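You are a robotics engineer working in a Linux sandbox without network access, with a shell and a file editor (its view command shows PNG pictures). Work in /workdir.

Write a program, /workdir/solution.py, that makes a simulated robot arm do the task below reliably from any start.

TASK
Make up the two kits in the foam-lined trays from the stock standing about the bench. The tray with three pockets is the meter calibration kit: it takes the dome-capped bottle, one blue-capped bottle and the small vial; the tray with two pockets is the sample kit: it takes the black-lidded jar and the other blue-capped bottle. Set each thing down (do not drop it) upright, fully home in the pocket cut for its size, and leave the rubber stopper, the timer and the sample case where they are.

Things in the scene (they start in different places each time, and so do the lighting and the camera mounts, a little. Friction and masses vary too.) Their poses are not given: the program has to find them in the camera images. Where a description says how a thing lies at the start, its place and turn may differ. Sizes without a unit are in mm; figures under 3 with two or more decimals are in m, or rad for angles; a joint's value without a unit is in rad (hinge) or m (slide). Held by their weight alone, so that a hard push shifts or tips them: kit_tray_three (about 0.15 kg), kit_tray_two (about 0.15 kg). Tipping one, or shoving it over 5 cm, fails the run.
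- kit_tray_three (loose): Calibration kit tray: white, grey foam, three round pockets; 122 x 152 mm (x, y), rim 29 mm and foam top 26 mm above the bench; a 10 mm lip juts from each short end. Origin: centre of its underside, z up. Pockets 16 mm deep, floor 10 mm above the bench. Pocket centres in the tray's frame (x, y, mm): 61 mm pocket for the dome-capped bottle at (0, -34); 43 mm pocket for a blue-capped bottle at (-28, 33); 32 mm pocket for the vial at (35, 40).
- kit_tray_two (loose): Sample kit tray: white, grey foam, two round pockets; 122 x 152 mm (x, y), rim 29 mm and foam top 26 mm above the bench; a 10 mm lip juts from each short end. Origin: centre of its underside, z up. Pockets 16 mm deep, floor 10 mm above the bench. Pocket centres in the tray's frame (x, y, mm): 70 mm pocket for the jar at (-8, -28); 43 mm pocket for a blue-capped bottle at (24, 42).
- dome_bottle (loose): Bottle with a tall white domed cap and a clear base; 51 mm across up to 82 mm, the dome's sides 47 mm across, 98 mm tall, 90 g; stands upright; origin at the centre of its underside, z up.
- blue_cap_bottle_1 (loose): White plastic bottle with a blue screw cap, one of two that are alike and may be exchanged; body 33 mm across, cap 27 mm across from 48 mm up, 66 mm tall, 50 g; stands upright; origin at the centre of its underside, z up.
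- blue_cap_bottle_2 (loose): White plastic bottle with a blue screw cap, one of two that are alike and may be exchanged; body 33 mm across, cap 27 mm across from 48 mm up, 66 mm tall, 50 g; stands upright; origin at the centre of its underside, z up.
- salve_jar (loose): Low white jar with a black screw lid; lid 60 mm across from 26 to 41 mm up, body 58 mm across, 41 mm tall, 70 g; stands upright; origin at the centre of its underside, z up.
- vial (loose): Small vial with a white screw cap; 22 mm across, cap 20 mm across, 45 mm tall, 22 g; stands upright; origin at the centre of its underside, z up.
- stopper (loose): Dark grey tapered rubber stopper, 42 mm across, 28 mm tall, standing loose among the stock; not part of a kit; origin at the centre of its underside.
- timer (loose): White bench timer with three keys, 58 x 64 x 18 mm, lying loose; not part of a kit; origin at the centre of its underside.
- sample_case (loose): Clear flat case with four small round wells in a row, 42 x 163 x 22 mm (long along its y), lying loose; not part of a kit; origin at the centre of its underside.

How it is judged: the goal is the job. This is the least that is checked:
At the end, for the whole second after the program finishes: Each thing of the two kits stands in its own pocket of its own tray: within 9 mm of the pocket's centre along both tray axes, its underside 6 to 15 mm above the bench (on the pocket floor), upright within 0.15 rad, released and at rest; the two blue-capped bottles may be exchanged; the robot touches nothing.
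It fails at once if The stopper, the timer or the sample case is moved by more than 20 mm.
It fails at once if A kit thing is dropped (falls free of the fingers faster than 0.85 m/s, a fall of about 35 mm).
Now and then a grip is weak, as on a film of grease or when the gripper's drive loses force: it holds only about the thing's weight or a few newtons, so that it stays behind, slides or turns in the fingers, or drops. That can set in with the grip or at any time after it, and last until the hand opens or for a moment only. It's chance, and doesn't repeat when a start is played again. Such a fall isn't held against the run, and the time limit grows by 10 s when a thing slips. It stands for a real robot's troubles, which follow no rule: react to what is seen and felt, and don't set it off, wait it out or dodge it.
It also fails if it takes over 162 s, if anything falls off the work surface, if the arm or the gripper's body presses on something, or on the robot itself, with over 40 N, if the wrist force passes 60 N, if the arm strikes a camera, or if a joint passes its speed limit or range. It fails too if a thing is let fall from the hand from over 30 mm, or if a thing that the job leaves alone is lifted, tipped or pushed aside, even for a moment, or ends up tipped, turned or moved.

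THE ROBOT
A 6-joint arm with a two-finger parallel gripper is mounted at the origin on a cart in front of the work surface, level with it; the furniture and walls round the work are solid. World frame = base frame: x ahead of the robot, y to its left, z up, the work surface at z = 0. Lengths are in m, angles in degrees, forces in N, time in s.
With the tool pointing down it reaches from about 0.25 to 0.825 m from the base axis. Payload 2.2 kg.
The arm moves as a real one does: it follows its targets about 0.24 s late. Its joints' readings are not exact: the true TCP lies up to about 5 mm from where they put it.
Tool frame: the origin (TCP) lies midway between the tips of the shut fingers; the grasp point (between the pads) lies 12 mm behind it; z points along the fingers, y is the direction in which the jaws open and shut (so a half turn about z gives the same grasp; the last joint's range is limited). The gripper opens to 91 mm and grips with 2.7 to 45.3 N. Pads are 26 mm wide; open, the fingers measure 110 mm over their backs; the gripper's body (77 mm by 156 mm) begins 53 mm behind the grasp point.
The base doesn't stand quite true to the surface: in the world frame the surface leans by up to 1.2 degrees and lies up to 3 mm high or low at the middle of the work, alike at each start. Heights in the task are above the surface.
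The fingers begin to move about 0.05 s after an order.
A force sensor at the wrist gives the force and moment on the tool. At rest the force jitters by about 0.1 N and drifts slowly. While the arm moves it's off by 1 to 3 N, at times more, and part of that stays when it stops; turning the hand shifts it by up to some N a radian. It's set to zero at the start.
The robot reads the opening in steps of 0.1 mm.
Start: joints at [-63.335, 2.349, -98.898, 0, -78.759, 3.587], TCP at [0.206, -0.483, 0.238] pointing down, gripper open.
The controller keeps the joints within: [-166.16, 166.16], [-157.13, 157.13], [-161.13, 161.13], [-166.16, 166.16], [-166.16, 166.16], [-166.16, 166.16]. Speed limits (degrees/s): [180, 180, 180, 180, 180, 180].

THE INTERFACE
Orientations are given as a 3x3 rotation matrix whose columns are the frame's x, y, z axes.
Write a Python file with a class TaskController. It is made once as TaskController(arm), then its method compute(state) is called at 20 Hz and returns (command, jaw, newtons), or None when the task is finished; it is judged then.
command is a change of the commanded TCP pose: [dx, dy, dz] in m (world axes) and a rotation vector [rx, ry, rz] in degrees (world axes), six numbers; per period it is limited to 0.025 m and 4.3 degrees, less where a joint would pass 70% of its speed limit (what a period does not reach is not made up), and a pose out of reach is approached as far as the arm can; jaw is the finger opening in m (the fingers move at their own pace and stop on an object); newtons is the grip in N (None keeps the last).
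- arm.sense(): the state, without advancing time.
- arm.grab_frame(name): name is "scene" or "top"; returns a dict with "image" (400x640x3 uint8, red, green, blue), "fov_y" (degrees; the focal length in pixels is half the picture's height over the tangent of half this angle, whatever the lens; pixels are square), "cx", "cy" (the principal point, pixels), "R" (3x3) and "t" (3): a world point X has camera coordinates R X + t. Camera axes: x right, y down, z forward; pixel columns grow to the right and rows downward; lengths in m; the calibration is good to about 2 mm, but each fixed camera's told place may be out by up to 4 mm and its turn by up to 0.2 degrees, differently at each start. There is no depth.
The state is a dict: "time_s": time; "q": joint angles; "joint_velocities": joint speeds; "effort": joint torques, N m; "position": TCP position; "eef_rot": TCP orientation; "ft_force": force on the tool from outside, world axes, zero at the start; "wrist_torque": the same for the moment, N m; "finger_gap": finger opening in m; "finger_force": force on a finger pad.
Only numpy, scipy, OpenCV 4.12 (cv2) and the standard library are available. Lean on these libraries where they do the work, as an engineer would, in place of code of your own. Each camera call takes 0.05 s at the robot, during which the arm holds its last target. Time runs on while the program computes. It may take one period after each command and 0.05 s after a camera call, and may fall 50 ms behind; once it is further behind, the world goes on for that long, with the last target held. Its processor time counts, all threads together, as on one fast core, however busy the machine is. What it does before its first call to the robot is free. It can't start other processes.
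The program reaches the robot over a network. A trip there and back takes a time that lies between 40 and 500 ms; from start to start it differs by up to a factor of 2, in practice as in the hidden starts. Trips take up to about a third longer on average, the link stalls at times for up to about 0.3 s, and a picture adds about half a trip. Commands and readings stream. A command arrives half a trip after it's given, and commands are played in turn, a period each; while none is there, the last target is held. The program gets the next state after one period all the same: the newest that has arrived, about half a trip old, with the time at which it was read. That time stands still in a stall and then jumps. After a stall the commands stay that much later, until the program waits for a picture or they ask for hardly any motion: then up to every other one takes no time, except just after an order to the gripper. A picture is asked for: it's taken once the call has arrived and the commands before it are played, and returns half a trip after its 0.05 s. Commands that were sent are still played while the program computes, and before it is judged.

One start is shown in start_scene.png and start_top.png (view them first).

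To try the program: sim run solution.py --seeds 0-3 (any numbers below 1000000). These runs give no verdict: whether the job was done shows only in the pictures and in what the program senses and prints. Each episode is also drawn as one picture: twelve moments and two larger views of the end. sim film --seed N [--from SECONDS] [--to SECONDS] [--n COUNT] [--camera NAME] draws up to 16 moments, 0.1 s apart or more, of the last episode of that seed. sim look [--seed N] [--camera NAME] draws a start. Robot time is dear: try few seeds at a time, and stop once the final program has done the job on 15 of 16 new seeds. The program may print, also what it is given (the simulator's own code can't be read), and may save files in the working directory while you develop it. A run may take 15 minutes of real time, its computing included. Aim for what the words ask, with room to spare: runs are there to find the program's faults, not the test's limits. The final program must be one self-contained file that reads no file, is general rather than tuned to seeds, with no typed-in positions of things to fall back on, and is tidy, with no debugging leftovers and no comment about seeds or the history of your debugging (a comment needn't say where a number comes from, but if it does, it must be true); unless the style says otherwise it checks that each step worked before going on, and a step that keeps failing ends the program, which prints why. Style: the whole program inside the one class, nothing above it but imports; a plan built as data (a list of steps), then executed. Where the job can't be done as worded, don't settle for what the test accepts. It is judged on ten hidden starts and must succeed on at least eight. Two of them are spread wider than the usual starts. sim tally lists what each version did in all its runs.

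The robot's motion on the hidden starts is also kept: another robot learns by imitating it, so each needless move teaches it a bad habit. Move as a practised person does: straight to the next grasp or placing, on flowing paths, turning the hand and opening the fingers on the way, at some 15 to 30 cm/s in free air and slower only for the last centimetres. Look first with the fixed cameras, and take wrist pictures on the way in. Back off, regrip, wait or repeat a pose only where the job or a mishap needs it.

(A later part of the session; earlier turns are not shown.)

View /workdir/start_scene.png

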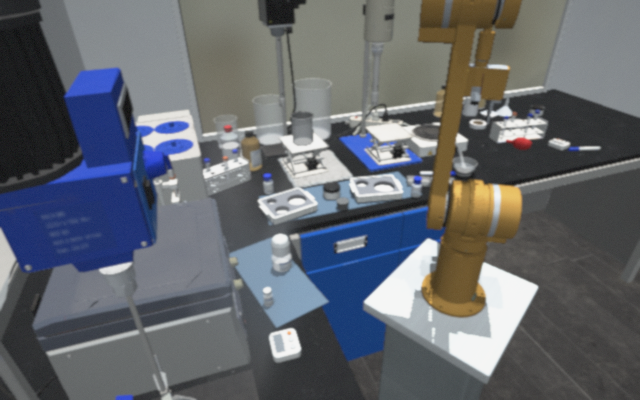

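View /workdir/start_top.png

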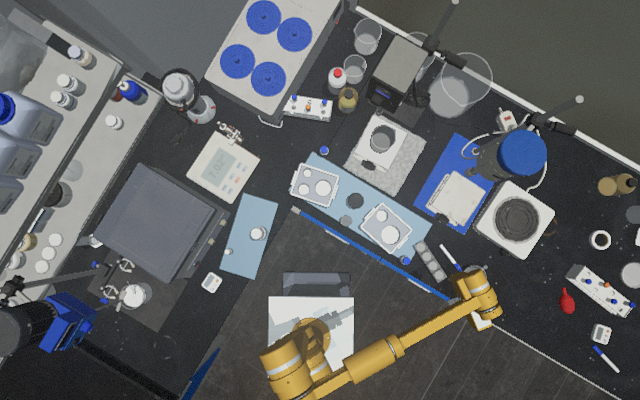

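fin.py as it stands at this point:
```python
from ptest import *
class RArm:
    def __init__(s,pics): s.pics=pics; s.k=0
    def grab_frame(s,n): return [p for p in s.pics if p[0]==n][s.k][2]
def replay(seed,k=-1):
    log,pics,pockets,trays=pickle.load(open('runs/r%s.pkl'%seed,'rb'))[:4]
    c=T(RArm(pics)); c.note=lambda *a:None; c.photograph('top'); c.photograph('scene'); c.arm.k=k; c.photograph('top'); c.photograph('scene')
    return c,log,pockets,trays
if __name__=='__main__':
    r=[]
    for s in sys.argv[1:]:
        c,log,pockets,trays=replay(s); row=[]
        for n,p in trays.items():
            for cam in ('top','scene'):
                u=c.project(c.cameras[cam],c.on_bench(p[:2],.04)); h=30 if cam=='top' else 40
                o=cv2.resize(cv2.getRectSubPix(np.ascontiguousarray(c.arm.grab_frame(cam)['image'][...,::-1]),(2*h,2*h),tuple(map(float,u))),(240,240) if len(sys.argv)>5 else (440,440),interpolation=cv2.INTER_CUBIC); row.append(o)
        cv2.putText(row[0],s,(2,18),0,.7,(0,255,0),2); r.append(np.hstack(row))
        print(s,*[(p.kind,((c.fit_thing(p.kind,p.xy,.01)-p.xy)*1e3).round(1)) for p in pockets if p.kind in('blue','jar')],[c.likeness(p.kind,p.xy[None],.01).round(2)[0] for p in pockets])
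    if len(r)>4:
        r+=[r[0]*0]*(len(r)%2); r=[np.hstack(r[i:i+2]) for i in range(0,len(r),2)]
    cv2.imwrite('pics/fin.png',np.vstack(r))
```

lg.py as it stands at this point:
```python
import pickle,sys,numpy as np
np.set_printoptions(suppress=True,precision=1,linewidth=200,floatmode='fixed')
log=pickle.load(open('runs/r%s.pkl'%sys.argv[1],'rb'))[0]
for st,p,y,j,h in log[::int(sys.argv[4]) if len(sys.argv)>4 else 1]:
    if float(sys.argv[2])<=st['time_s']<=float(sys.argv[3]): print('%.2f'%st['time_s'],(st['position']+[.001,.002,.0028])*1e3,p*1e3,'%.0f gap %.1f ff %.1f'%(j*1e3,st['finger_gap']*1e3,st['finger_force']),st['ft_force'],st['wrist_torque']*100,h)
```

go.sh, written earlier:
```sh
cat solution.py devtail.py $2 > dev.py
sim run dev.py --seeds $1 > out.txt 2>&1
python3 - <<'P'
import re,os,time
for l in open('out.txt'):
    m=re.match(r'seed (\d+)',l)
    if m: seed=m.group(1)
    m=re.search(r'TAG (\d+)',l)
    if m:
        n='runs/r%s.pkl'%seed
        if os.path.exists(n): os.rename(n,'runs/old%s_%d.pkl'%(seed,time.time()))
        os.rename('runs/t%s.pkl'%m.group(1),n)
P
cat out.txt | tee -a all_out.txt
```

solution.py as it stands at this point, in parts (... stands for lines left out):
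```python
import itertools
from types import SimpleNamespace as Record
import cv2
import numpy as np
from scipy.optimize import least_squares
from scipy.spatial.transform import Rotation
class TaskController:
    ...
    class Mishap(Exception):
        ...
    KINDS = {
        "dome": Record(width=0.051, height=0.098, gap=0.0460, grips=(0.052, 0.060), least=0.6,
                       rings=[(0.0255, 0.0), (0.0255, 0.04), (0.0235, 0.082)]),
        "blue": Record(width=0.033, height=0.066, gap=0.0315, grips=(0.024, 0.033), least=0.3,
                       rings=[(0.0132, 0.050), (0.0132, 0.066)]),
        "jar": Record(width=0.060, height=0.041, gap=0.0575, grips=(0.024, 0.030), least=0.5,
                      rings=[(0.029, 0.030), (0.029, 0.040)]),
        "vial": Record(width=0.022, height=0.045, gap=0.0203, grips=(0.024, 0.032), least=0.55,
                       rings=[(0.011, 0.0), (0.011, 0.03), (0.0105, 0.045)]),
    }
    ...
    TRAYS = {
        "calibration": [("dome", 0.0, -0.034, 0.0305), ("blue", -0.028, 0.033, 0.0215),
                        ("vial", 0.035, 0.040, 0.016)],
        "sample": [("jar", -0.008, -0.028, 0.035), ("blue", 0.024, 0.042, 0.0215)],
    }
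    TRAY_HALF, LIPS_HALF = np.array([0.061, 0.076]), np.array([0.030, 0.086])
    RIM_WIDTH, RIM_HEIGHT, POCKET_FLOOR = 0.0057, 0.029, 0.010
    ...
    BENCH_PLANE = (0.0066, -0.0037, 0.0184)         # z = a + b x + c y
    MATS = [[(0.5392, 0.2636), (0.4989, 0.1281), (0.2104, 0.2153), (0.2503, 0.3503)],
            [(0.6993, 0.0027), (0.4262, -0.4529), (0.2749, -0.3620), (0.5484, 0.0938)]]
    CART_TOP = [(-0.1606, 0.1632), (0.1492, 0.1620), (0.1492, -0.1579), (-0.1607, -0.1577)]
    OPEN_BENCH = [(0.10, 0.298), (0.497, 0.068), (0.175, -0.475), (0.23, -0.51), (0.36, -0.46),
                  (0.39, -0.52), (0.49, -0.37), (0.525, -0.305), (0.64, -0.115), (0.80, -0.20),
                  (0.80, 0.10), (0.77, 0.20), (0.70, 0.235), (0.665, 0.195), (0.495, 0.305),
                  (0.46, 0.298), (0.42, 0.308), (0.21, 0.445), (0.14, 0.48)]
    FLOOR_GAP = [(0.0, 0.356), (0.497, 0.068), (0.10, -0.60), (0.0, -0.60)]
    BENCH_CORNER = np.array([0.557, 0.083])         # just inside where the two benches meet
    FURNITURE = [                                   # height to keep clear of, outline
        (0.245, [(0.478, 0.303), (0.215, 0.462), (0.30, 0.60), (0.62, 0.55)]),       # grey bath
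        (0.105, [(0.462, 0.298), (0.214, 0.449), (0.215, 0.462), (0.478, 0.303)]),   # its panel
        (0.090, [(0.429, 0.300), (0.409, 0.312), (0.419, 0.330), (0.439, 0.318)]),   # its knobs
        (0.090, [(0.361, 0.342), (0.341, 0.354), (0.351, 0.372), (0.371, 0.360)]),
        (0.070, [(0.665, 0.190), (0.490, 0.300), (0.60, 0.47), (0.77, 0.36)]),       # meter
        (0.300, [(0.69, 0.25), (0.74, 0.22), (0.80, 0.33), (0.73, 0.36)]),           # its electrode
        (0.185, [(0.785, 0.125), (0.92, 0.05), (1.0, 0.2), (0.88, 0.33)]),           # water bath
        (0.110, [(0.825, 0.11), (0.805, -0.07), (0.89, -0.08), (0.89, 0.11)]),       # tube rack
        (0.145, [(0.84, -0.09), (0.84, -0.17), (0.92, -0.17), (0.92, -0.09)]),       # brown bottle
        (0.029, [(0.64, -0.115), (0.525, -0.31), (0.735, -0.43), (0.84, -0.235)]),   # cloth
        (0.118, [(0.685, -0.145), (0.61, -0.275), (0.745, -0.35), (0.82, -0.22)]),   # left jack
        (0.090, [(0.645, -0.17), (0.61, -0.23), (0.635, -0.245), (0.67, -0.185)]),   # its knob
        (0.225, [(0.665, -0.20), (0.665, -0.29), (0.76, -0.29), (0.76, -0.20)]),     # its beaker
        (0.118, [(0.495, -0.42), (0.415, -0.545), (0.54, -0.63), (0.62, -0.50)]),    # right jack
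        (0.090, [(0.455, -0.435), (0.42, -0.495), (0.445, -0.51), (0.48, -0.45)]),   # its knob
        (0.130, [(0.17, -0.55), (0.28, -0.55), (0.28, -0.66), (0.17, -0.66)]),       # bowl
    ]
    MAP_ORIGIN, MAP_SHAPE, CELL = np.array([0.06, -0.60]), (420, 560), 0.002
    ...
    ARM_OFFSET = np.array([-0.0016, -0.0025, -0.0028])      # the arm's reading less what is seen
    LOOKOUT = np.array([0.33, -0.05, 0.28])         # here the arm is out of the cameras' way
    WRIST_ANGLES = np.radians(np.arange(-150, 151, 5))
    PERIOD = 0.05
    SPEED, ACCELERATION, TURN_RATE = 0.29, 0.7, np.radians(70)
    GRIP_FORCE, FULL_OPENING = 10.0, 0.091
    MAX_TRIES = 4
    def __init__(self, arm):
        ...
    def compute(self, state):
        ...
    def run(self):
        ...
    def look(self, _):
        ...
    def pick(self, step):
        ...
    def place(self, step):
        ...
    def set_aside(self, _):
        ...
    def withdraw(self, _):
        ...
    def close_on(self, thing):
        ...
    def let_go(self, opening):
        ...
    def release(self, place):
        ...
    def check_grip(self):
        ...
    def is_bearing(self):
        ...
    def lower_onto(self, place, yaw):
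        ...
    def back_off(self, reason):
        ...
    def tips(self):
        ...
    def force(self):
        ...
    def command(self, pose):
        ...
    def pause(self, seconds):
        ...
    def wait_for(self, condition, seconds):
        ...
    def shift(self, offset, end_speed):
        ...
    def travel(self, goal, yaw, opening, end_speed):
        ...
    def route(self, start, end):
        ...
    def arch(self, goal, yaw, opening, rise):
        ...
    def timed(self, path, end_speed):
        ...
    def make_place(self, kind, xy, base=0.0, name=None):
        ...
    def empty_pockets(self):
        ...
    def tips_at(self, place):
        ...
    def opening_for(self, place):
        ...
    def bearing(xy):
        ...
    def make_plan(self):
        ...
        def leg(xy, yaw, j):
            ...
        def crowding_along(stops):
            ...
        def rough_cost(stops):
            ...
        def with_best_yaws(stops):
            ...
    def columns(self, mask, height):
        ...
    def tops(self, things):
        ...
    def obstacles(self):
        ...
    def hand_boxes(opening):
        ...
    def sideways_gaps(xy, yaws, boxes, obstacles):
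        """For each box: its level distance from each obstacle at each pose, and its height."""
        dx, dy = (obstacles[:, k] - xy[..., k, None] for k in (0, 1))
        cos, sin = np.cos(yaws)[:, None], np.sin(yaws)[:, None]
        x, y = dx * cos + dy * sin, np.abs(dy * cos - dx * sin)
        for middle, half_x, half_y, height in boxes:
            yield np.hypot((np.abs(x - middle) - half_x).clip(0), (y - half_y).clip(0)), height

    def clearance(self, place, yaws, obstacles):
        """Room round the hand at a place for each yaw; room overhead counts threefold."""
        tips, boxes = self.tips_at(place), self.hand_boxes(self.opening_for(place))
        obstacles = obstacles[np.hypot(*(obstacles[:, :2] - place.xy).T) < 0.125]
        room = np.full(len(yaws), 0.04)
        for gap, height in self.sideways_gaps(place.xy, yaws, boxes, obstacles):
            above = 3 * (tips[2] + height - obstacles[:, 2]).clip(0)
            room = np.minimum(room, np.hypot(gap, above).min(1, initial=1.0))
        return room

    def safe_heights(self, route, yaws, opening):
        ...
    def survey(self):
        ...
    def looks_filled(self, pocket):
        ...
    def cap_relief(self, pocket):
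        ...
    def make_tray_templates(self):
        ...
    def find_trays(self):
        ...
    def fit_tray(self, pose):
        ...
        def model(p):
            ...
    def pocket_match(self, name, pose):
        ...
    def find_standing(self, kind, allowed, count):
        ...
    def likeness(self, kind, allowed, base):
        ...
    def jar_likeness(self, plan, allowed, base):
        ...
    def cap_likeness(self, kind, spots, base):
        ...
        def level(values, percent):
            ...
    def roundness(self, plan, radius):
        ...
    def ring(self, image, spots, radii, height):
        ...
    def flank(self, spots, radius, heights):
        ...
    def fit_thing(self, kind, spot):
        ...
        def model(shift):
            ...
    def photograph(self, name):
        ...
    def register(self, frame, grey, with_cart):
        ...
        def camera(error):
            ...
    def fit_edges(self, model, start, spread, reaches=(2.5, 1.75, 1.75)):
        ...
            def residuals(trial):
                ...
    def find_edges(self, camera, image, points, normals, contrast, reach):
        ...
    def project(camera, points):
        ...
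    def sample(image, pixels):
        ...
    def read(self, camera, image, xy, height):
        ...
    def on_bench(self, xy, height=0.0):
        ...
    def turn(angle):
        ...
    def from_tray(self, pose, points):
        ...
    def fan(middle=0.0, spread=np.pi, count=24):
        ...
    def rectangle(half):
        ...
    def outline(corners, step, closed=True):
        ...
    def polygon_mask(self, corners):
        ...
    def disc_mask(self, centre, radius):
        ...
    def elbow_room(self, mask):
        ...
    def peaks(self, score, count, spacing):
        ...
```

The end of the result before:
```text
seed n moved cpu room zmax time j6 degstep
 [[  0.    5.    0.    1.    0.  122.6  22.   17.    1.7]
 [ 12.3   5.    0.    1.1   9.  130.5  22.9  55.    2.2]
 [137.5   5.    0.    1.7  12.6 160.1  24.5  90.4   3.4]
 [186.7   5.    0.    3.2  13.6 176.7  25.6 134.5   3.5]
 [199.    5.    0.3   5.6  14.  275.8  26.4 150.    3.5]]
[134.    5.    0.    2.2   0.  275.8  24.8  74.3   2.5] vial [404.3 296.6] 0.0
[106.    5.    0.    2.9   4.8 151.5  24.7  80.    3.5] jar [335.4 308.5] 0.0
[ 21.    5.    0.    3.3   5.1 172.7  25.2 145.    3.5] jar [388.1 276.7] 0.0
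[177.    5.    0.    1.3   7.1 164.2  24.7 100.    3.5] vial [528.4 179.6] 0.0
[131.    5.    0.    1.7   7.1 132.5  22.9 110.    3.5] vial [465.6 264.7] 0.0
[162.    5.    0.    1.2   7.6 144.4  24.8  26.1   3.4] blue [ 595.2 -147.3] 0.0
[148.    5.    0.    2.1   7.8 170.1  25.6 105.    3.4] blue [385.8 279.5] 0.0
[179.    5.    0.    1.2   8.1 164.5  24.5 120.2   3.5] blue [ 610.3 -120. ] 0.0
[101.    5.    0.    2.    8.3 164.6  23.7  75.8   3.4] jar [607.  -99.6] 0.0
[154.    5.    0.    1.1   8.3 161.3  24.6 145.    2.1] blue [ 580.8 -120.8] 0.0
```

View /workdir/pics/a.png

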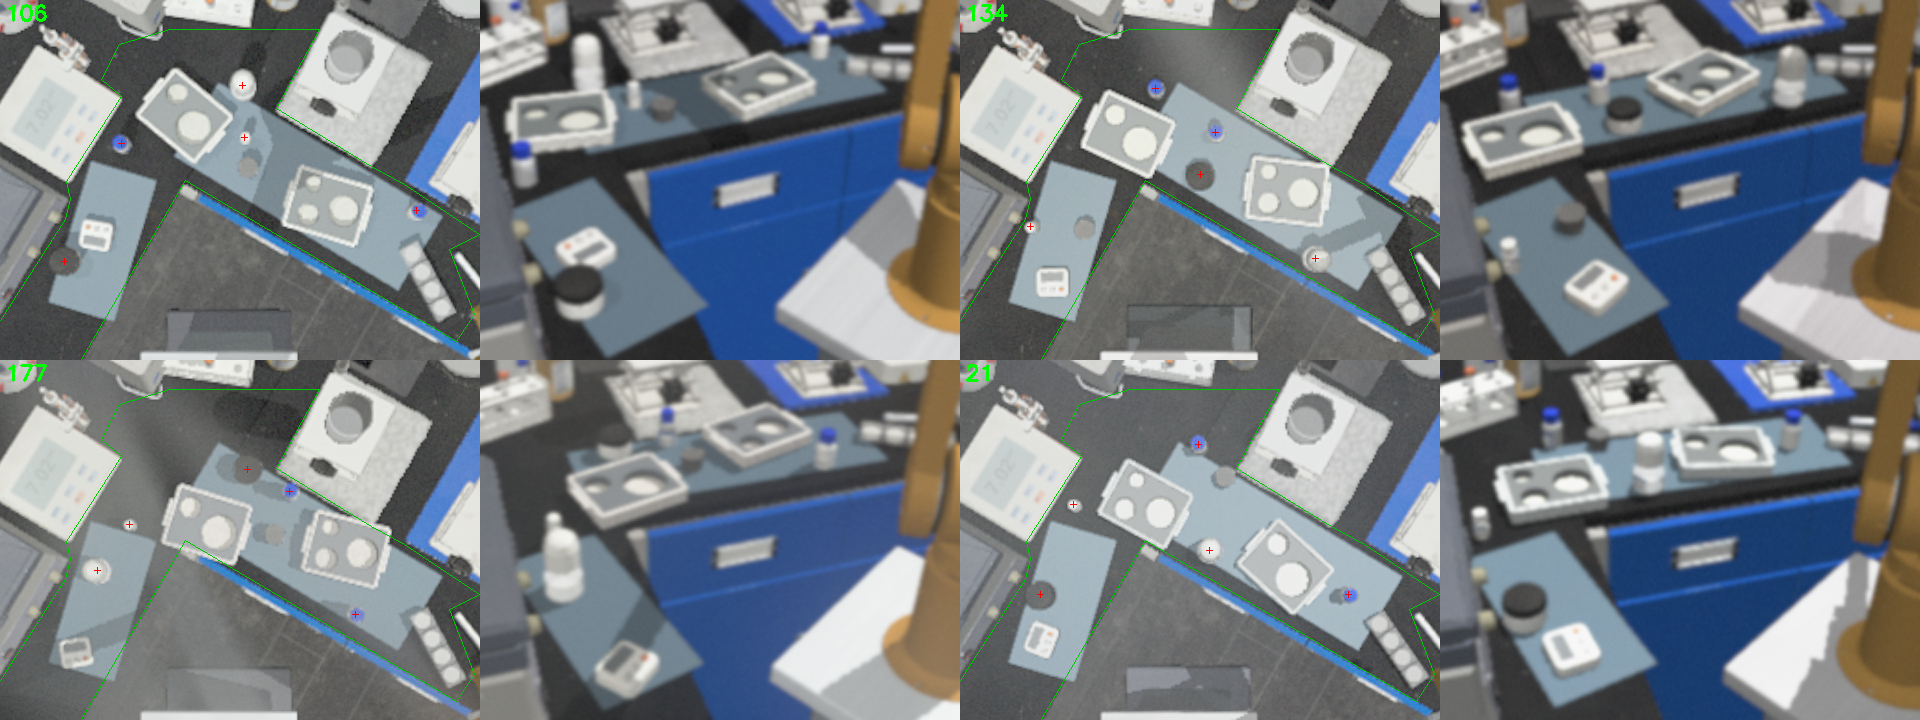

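```bash
cd /workdir; python3 - <<'E'
s=open('solution.py').read()
def R(a,b):
    global s
    assert s.count(a)==1,a
    s=s.replace(a,b)
R('''            yield np.hypot((np.abs(x - middle) - half_x).clip(0), (y - half_y).clip(0)), height''','''            out_x, out_y = np.abs(x - middle) - half_x, y - half_y
            inside = np.minimum(np.maximum(out_x, out_y), 0)
            yield np.hypot(out_x.clip(0), out_y.clip(0)) + inside, height''')
R("its level distance from each obstacle at each pose, and its height","its signed level distance from each obstacle at each pose, and its height")
R('''            above = 3 * (tips[2] + height - obstacles[:, 2]).clip(0)
            room = np.minimum(room, np.hypot(gap, above).min(1, initial=1.0))''','''            above = 3 * (tips[2] + height - obstacles[:, 2])
            apart = np.where(above > 0, np.hypot(gap.clip(0), above), gap)
            room = np.minimum(room, apart.min(1, initial=1.0))''')
open('solution.py','w').write(s)
E
OMP_NUM_THREADS=1 python3 t10.py | head -10; sim run --help >/dev/null; bash go.sh 21,106,134,177 | grep -vE "TAG|drawn"
```

```text
seed n moved cpu room zmax time j6 degstep
 [[  0.    5.    0.    1.   -1.8 122.6  22.   17.    1.7]
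 [ 12.3   5.    0.    1.2   9.  130.5  22.9  48.1   2.2]
 [137.5   5.    0.    1.4  12.6 160.1  24.4  90.4   3.4]
 [186.7   5.    0.    2.5  13.6 176.7  25.6 134.5   3.5]
 [199.    5.    0.3   4.1  14.  231.5  26.4 150.    3.5]]
[134.    5.    0.    1.9  -1.8 231.5  23.7  35.    3.5] vial [404.3 296.6] 0.0
[106.    5.    0.    1.8   4.8 151.5  24.7  80.    3.5] jar [335.4 308.5] 0.0
[ 21.    5.    0.    1.5   5.1 172.7  25.2 145.    3.5] jar [388.1 276.7] 0.0
[177.    5.    0.    1.1   7.1 164.2  24.7 100.    3.5] vial [528.4 179.6] 0.0
seed 21: ran (36.09 s, 0.51 s of it while the program computed)
  peaks (forces smoothed over 0.04 s; joint_speed as a share of its limit): {'wrist_N': 18.5, 'joint_speed': 0.43}
  printed:
    rel 6.2 blue 0.01 [ 0.3 -0.5  0.9] [-0.5 -0.4  2.4] 0.024
    rel 11.8 dome 0.01 [ 0.6 -0.4  0.7] [-0.9 -0.   6.2] 0.052
    rel 17.2 vial 0.01 [ 0.5 -0.1  1.4] [-0.7  0.1  5.9] 0.024
    rel 23.3 blue 0.01 [ 0.5 -0.6  1.4] [-1.4 -2.1  9.7] 0.024
    rel 31.9 jar 0.01 [ 0.3 -0.6  2.1] [-1.2  0.1 12.7] 0.03
    Both kits are made up.
seed 106: ran (44.29 s, 0.7 s of it while the program computed)
  peaks (forces smoothed over 0.04 s; joint_speed as a share of its limit): {'wrist_N': 19.64, 'joint_speed': 0.26}
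  printed:
    At 5.0 s: the blue slipped out of the fingers; looking again.
    rel 14.9 jar 0.01 [ 0.6 -0.3  1. ] [-1.1  0.4  4.5] 0.03
    rel 20.8 blue 0.01 [ 0.7 -0.4  1. ] [-1.   0.5  5.7] 0.024
    rel 26.6 vial 0.01 [ 0.2 -0.3  1.7] [-1.   0.8  5.6] 0.024
    rel 33.2 dome 0.01 [ 0.2 -0.8  2.7] [-2.8  0.3 13.9] 0.052
    rel 39.8 blue 0.01 [ 0.4 -0.5  1.3] [-1.5  0.2 12.6] 0.024
    Both kits are made up.
seed 134: ran (34.94 s, 0.54 s of it while the program computed)
  peaks (forces smoothed over 0.04 s; joint_speed as a share of its limit): {'wrist_N': 15.45, 'joint_speed': 0.29}
  printed:
    rel 6.2 dome 0.01 [ 0.6 -0.5  0.7] [-0.7  0.7  6.6] 0.052
    rel 12.0 blue 0.01 [ 0.4 -0.4  1.9] [-0.4  0.6  9.5] 0.024
    rel 17.4 jar 0.01 [ 0.6 -0.3  0.9] [-0.5 -0.3  4.6] 0.024
    rel 22.7 blue 0.01 [ 0.4 -0.7  1.4] [-0.6 -0.1  4.5] 0.024
    rel 30.7 vial 0.01 [ 0.1 -0.7  2. ] [-1.6  1.3  6.2] 0.032
    Both kits are made up.
seed 177: ran (42.62 s, 0.74 s of it while the program computed)
  peaks (forces smoothed over 0.04 s; joint_speed as a share of its limit): {'wrist_N': 21.37, 'joint_speed': 0.43}
  printed:
    rel 6.2 blue 0.01 [ 0.5 -0.6  0.7] [-1.6  0.7  7.5] 0.024
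    At 10.4 s: the blue slipped out of the fingers; looking again.
    rel 20.4 dome 0.01 [ 0.4 -0.7  2.5] [-0.2  0.5  8.6] 0.052
    rel 26.4 blue 0.01 [ 0.2 -0.5  0.8] [-1.7 -0.4  7.9] 0.024
    rel 31.7 jar 0.01 [ 0.6 -0.9  3.3] [-1.3 -0.3 11.8] 0.024
    rel 38.2 vial 0.01 [ 0.5 -0.4  2.3] [0.1 0.9 4.9] 0.024
    Both kits are made up.
4 run
```

```bash
cd /workdir; python3 fin.py 21 106 134 177; python3 lg.py 134 22.6 27.6 3; python3 - <<'E'
import pickle,numpy as np,cv2
log=pickle.load(open('runs/r21.pkl','rb'))[0]; t=np.array([l[0]['time_s'] for l in log]); p=np.array([l[0]['position'] for l in log]); k=np.r_[True,np.diff(t)>0]; t=t[k];p=p[k]
v=np.linalg.norm(p[2:]-p[:-2],axis=1)/(t[2:]-t[:-2]); im=np.full((900,1800,3),255,'u1')
cv2.polylines(im,[np.int32(np.c_[t[1:-1]*49,290-v*900])],False,(200,0,0)); cv2.polylines(im,[np.int32(np.c_[t*49,290-p[:,2]*900])],False,(0,0,200))
cv2.polylines(im,[np.int32(np.c_[600-p[:,1]*1000,1050-p[:,0]*1000])],False,(0,0,0)); cv2.polylines(im,[np.int32(np.c_[1500-p[:,1]*600,800-p[:,2]*1200])],False,(0,0,0))
cv2.imwrite('pics/b.png',im); print('still',np.mean(v<.005))
E
```

View /workdir/pics/fin.png

View /workdir/pics/b.png

```text
22.62 [629.9 127.8  43.9] [630.1 129.1  38.6] 0 gap 31.8 ff 10.0 [ 0.9  0.2 -0.7] [-0.5 -1.5 -0.1] blue
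22.77 [630.1 128.0  41.9] [630.1 129.1  38.6] 52 gap 31.8 ff 10.0 [-0.6  0.4  7.3] [ 1.8 22.8  0.4] None
22.93 [630.6 128.1  41.9] [630.1 129.1  38.6] 52 gap 31.8 ff 10.0 [-0.8  0.0  7.3] [-6.8 25.7  0.8] None
23.07 [629.9 128.0  39.8] [630.1 129.1  41.4] 52 gap 43.0 ff 0.0 [ 0.5  0.9 -0.3] [ 0.1 -0.4  0.3] None
23.23 [629.6 127.9  39.2] [630.1 129.1  49.7] 52 gap 51.1 ff 0.0 [ 0.6  0.7 -0.1] [ 0.0 -1.5  0.3] None
23.38 [629.6 127.9  39.2] [630.1 129.1  64.8] 52 gap 51.5 ff 0.0 [ 0.7  0.7 -0.1] [ 0.7 -1.1  0.0] None
23.52 [628.9 128.0  39.6] [630.1 129.1  91.7] 52 gap 51.5 ff 0.0 [ 0.9  0.8 -0.5] [ 0.6 -1.8 -0.2] None
23.67 [626.1 127.4  46.8] [626.0 132.2 129.2] 52 gap 51.5 ff 0.0 [0.6 0.6 0.0] [ 0.7 -2.0  0.5] None
23.82 [626.5 127.6  66.4] [610.6 143.6 161.8] 46 gap 51.5 ff 0.0 [1.3 0.4 0.0] [ 0.1 -1.0  0.0] None
23.98 [627.8 128.8  96.7] [584.1 163.3 187.5] 46 gap 51.5 ff 0.0 [1.0 0.4 0.4] [-1.2 -3.5 -0.9] None
24.12 [621.7 134.0 130.4] [552.0 187.1 202.6] 46 gap 46.7 ff 0.0 [ 1.6  0.5 -0.0] [-2.2 -5.1 -0.7] None
24.27 [609.7 147.8 166.1] [517.9 212.4 208.4] 46 gap 46.3 ff 0.0 [2.1 0.1 1.0] [-1.4 -6.1 -1.3] None
24.42 [586.5 166.5 190.7] [483.6 237.8 205.7] 46 gap 46.3 ff 0.0 [ 0.9 -0.1  0.5] [-0.7 -2.3  0.3] None
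24.56 [557.2 188.6 205.4] [450.7 262.3 193.6] 46 gap 46.3 ff 0.0 [1.6 0.5 0.1] [-0.5 -0.9 -0.1] None
24.73 [519.8 216.5 212.4] [423.3 282.6 170.9] 46 gap 46.3 ff 0.0 [1.0 0.3 0.7] [ 0.4 -1.2 -0.0] None
24.88 [484.3 241.0 209.1] [408.1 293.9 141.8] 46 gap 46.3 ff 0.0 [0.5 0.2 0.6] [ 1.1 -0.3  0.5] None
25.02 [452.7 264.8 196.0] [404.4 296.6 107.3] 46 gap 46.3 ff 0.0 [0.2 1.2 1.3] [2.1 1.7 1.1] None
25.17 [429.1 282.3 175.3] [404.4 296.6  80.5] 46 gap 46.3 ff 0.0 [-0.2  2.4  0.2] [ 2.7  3.1 -0.4] None
25.32 [414.3 294.2 147.9] [404.4 296.6  63.3] 46 gap 46.3 ff 0.0 [0.7 1.9 0.1] [2.7 2.7 0.9] None
25.48 [409.2 297.9 116.9] [404.4 296.6  52.3] 46 gap 46.3 ff 0.0 [ 0.5  1.6 -0.4] [0.8 0.4 1.0] None
25.62 [407.7 298.7  91.6] [404.4 296.6  45.2] 46 gap 46.3 ff 0.0 [ 0.7  1.2 -0.4] [-0.4  0.2  0.6] None
25.77 [406.5 298.0  71.2] [404.4 296.6  42.6] 46 gap 46.3 ff 0.0 [ 0.9  1.0 -0.2] [-0.1  0.2  0.4] None
25.93 [404.9 296.7  56.4] [404.4 296.6  42.6] 0 gap 46.3 ff 0.0 [0.5 1.4 0.4] [ 0.7 -0.4  1.3] None
26.07 [404.2 296.1  48.0] [404.4 296.6  42.6] 0 gap 46.3 ff 0.0 [ 0.6  1.5 -0.2] [ 0.6 -0.5  0.5] None
26.22 [404.0 296.0  44.9] [404.4 296.6  42.6] 0 gap 41.1 ff 0.0 [0.5 0.7 0.1] [ 1.0 -0.4 -0.2] None
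26.37 [404.0 296.0  44.0] [404.4 296.6  42.6] 0 gap 25.2 ff 0.0 [0.1 0.6 0.1] [ 1.0 -0.8 -0.3] None
26.52 [404.0 296.0  43.8] [404.4 296.6  45.4] 0 gap 18.4 ff 10.0 [0.2 0.8 1.4] [2.6 3.7 0.6] vial
26.68 [404.0 296.0  43.8] [404.4 296.6  53.8] 0 gap 18.4 ff 10.0 [0.3 0.7 2.6] [2.6 3.9 1.1] vial
26.82 [404.0 296.0  43.8] [404.4 296.6  69.2] 0 gap 18.4 ff 10.0 [0.1 0.9 2.8] [2.5 4.9 1.0] vial
26.98 [403.3 295.4  44.5] [404.4 296.6  96.7] 0 gap 18.4 ff 10.0 [ 0.4  1.2 -0.3] [ 1.6 -2.3  0.4] vial
27.12 [400.4 293.1  52.2] [404.4 296.6 130.1] 0 gap 18.4 ff 10.0 [ 0.1  1.0 -0.6] [ 1.1 -1.1 -0.1] vial
27.27 [400.9 293.7  71.1] [404.4 296.6 148.8] 0 gap 18.4 ff 10.0 [ 0.3  1.2 -0.5] [ 0.4 -1.5  0.7] vial
27.43 [402.4 294.8  99.9] [410.5 289.9 152.9] 0 gap 18.4 ff 10.0 [ 0.7  1.8 -0.1] [ 0.9 -1.2  0.6] vial
27.57 [403.0 295.3 127.3] [426.4 271.8 152.7] 0 gap 18.4 ff 10.0 [ 0.6  1.3 -0.3] [ 1.2 -0.8  1.0] vial
still 0.1593984962406015
Traceback (most recent call last):
  File "/workdir/fin.py", line 18, in <module>
    print(s,*[(p.kind,((c.fit_thing(p.kind,p.xy,.01)-p.xy)*1e3).round(1)) for p in pockets if p.kind in('blue','jar')],[c.likeness(p.kind,p.xy[None],.01).round(2)[0] for p in pockets])
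                        ~~~~~~~~~~~^^^^^^^^^^^^^^^^^
TypeError: TaskController.fit_thing() takes 3 positional arguments but 4 were given
```

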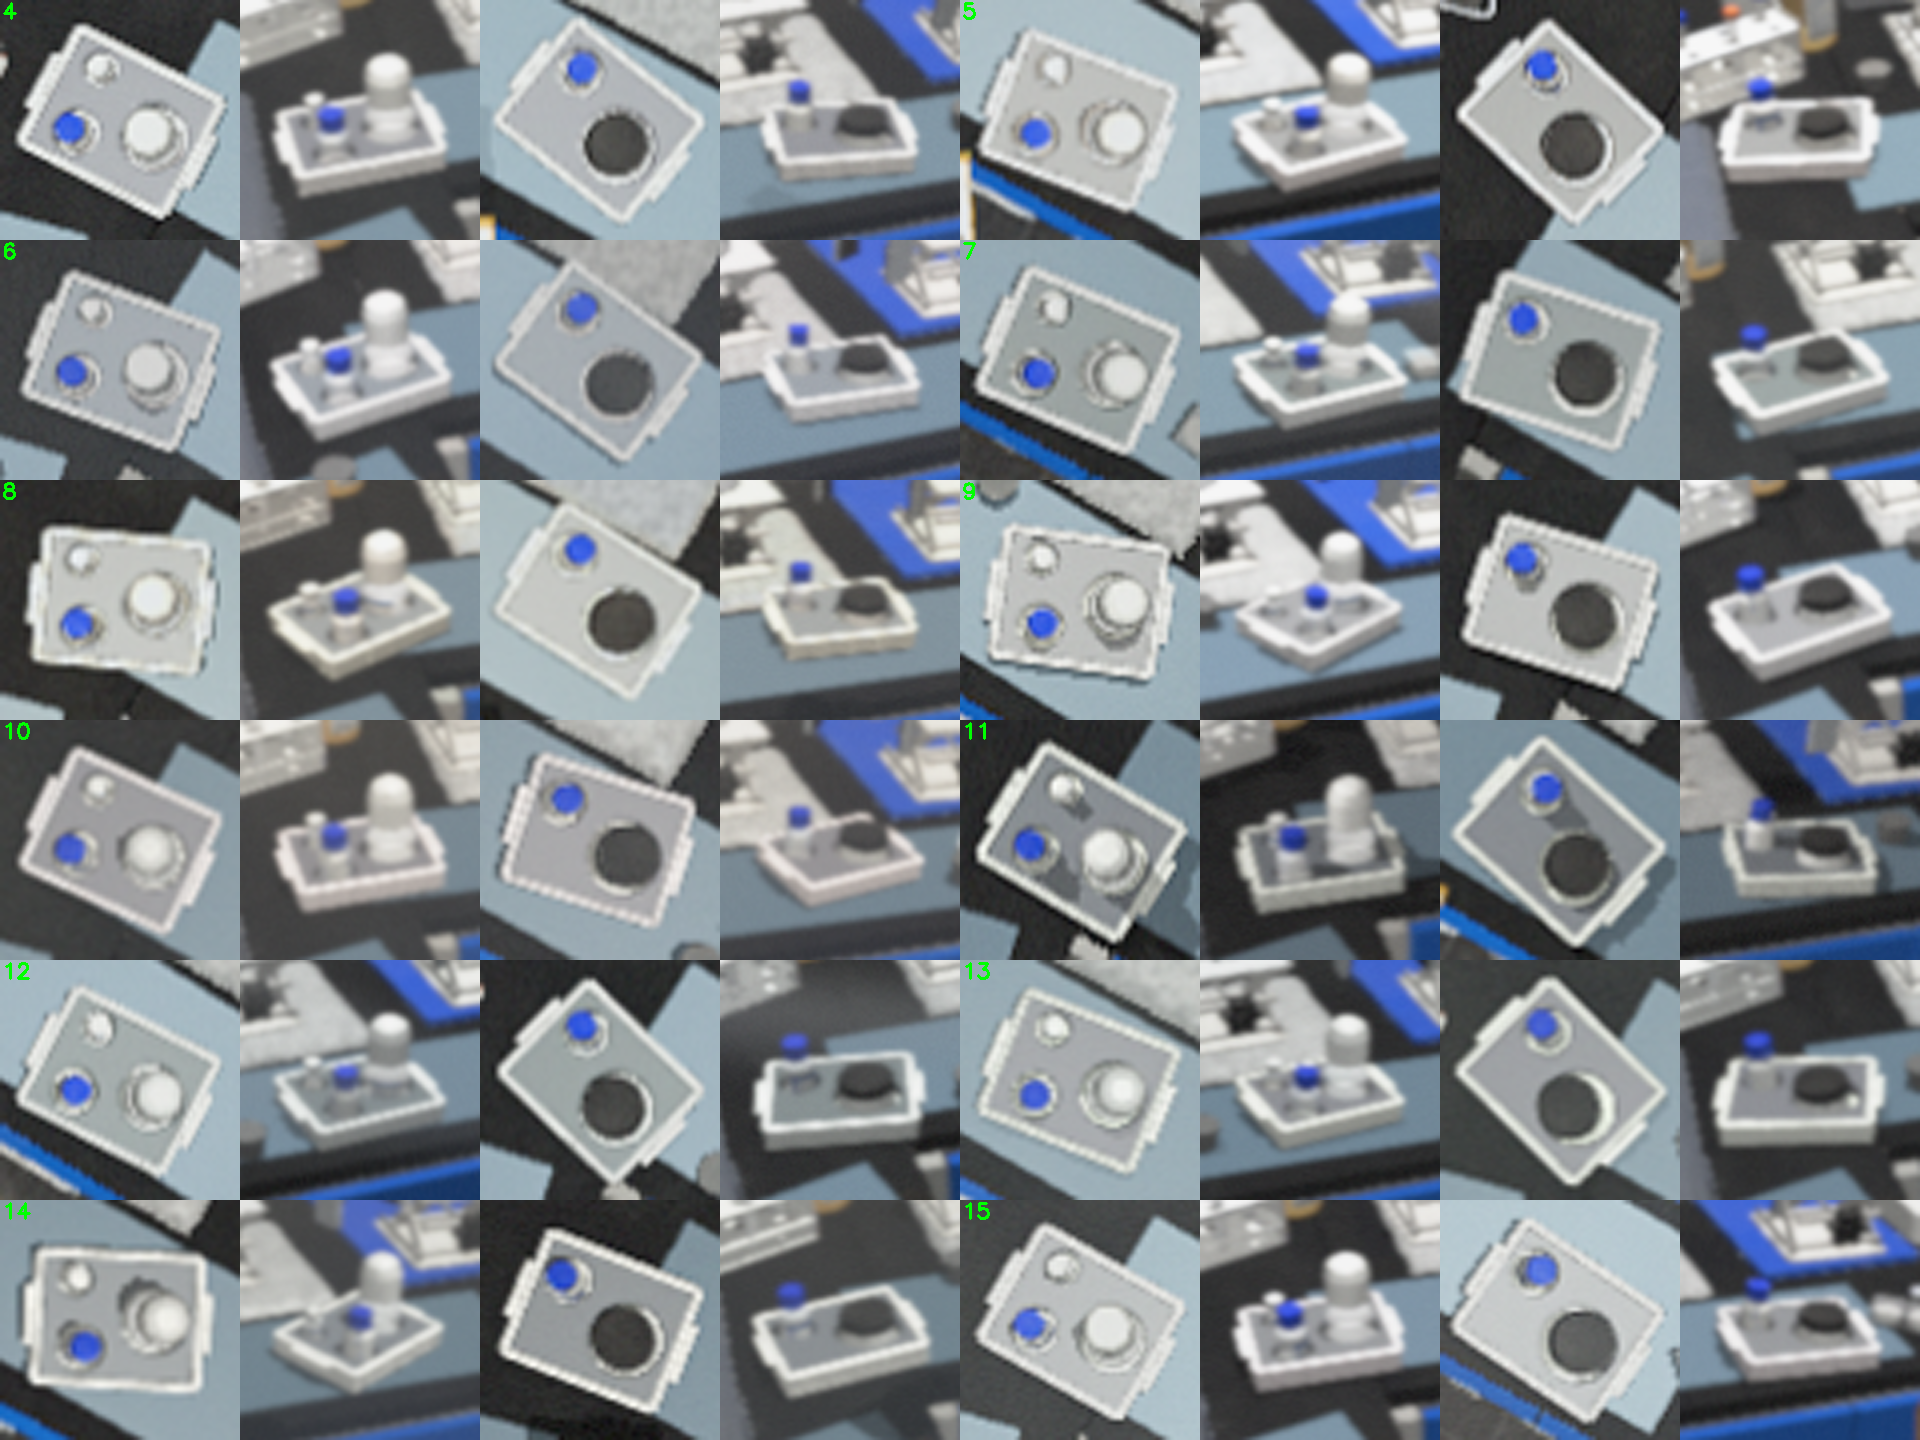

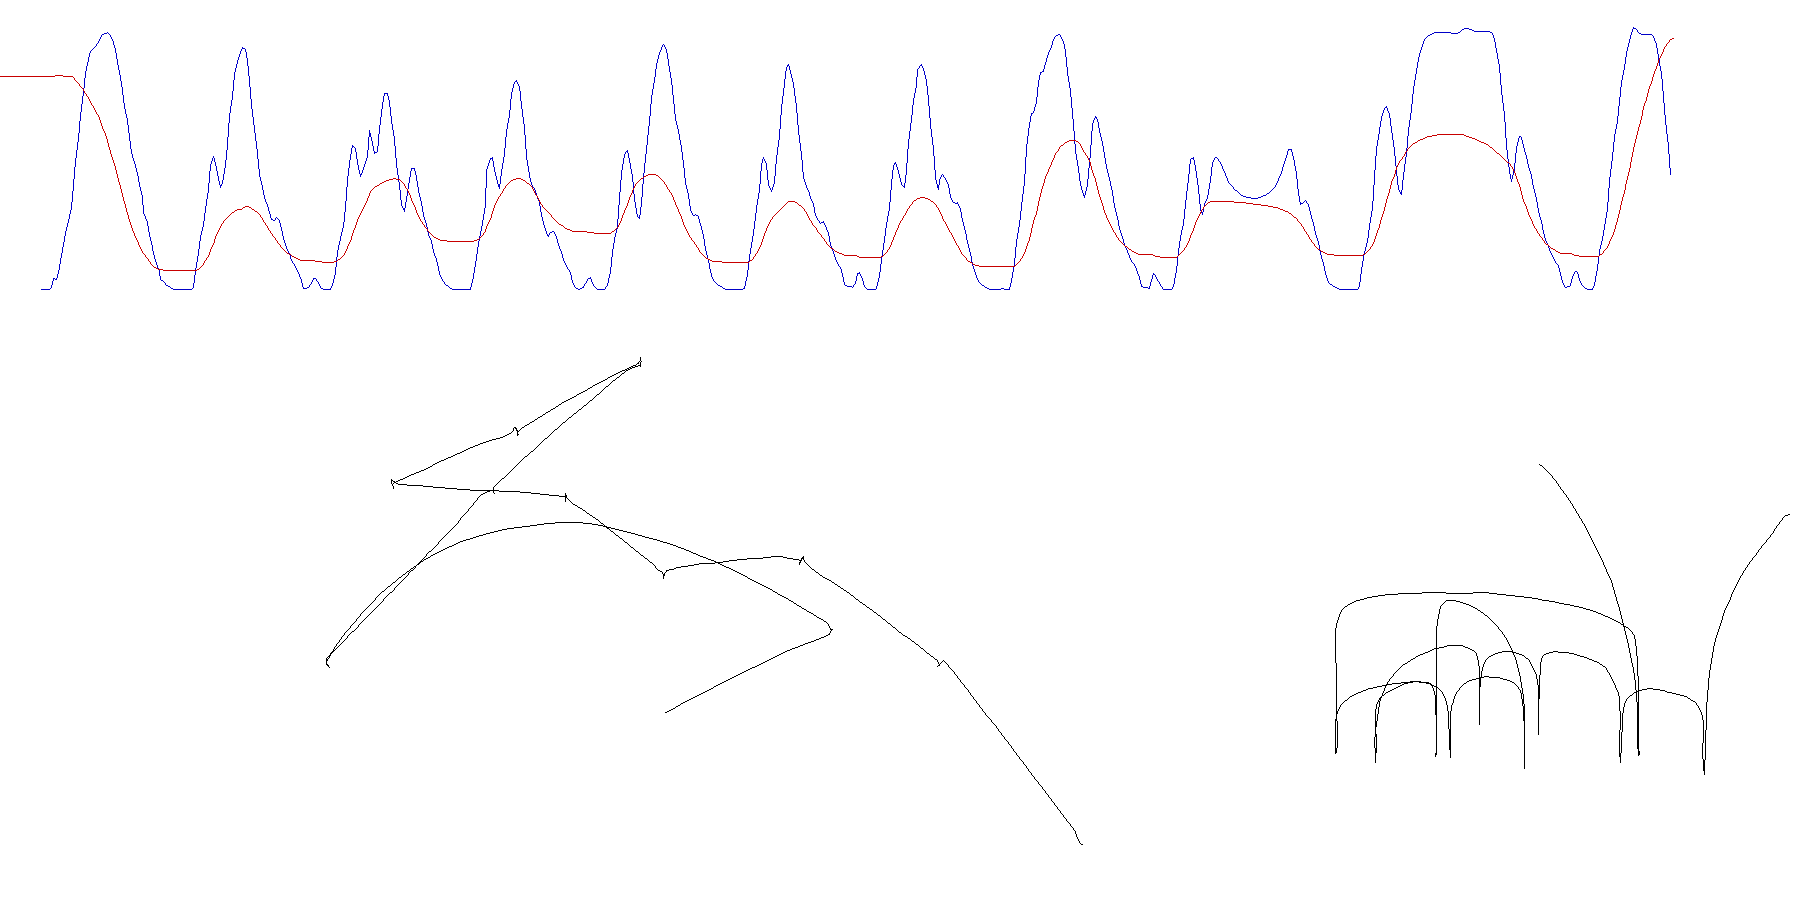

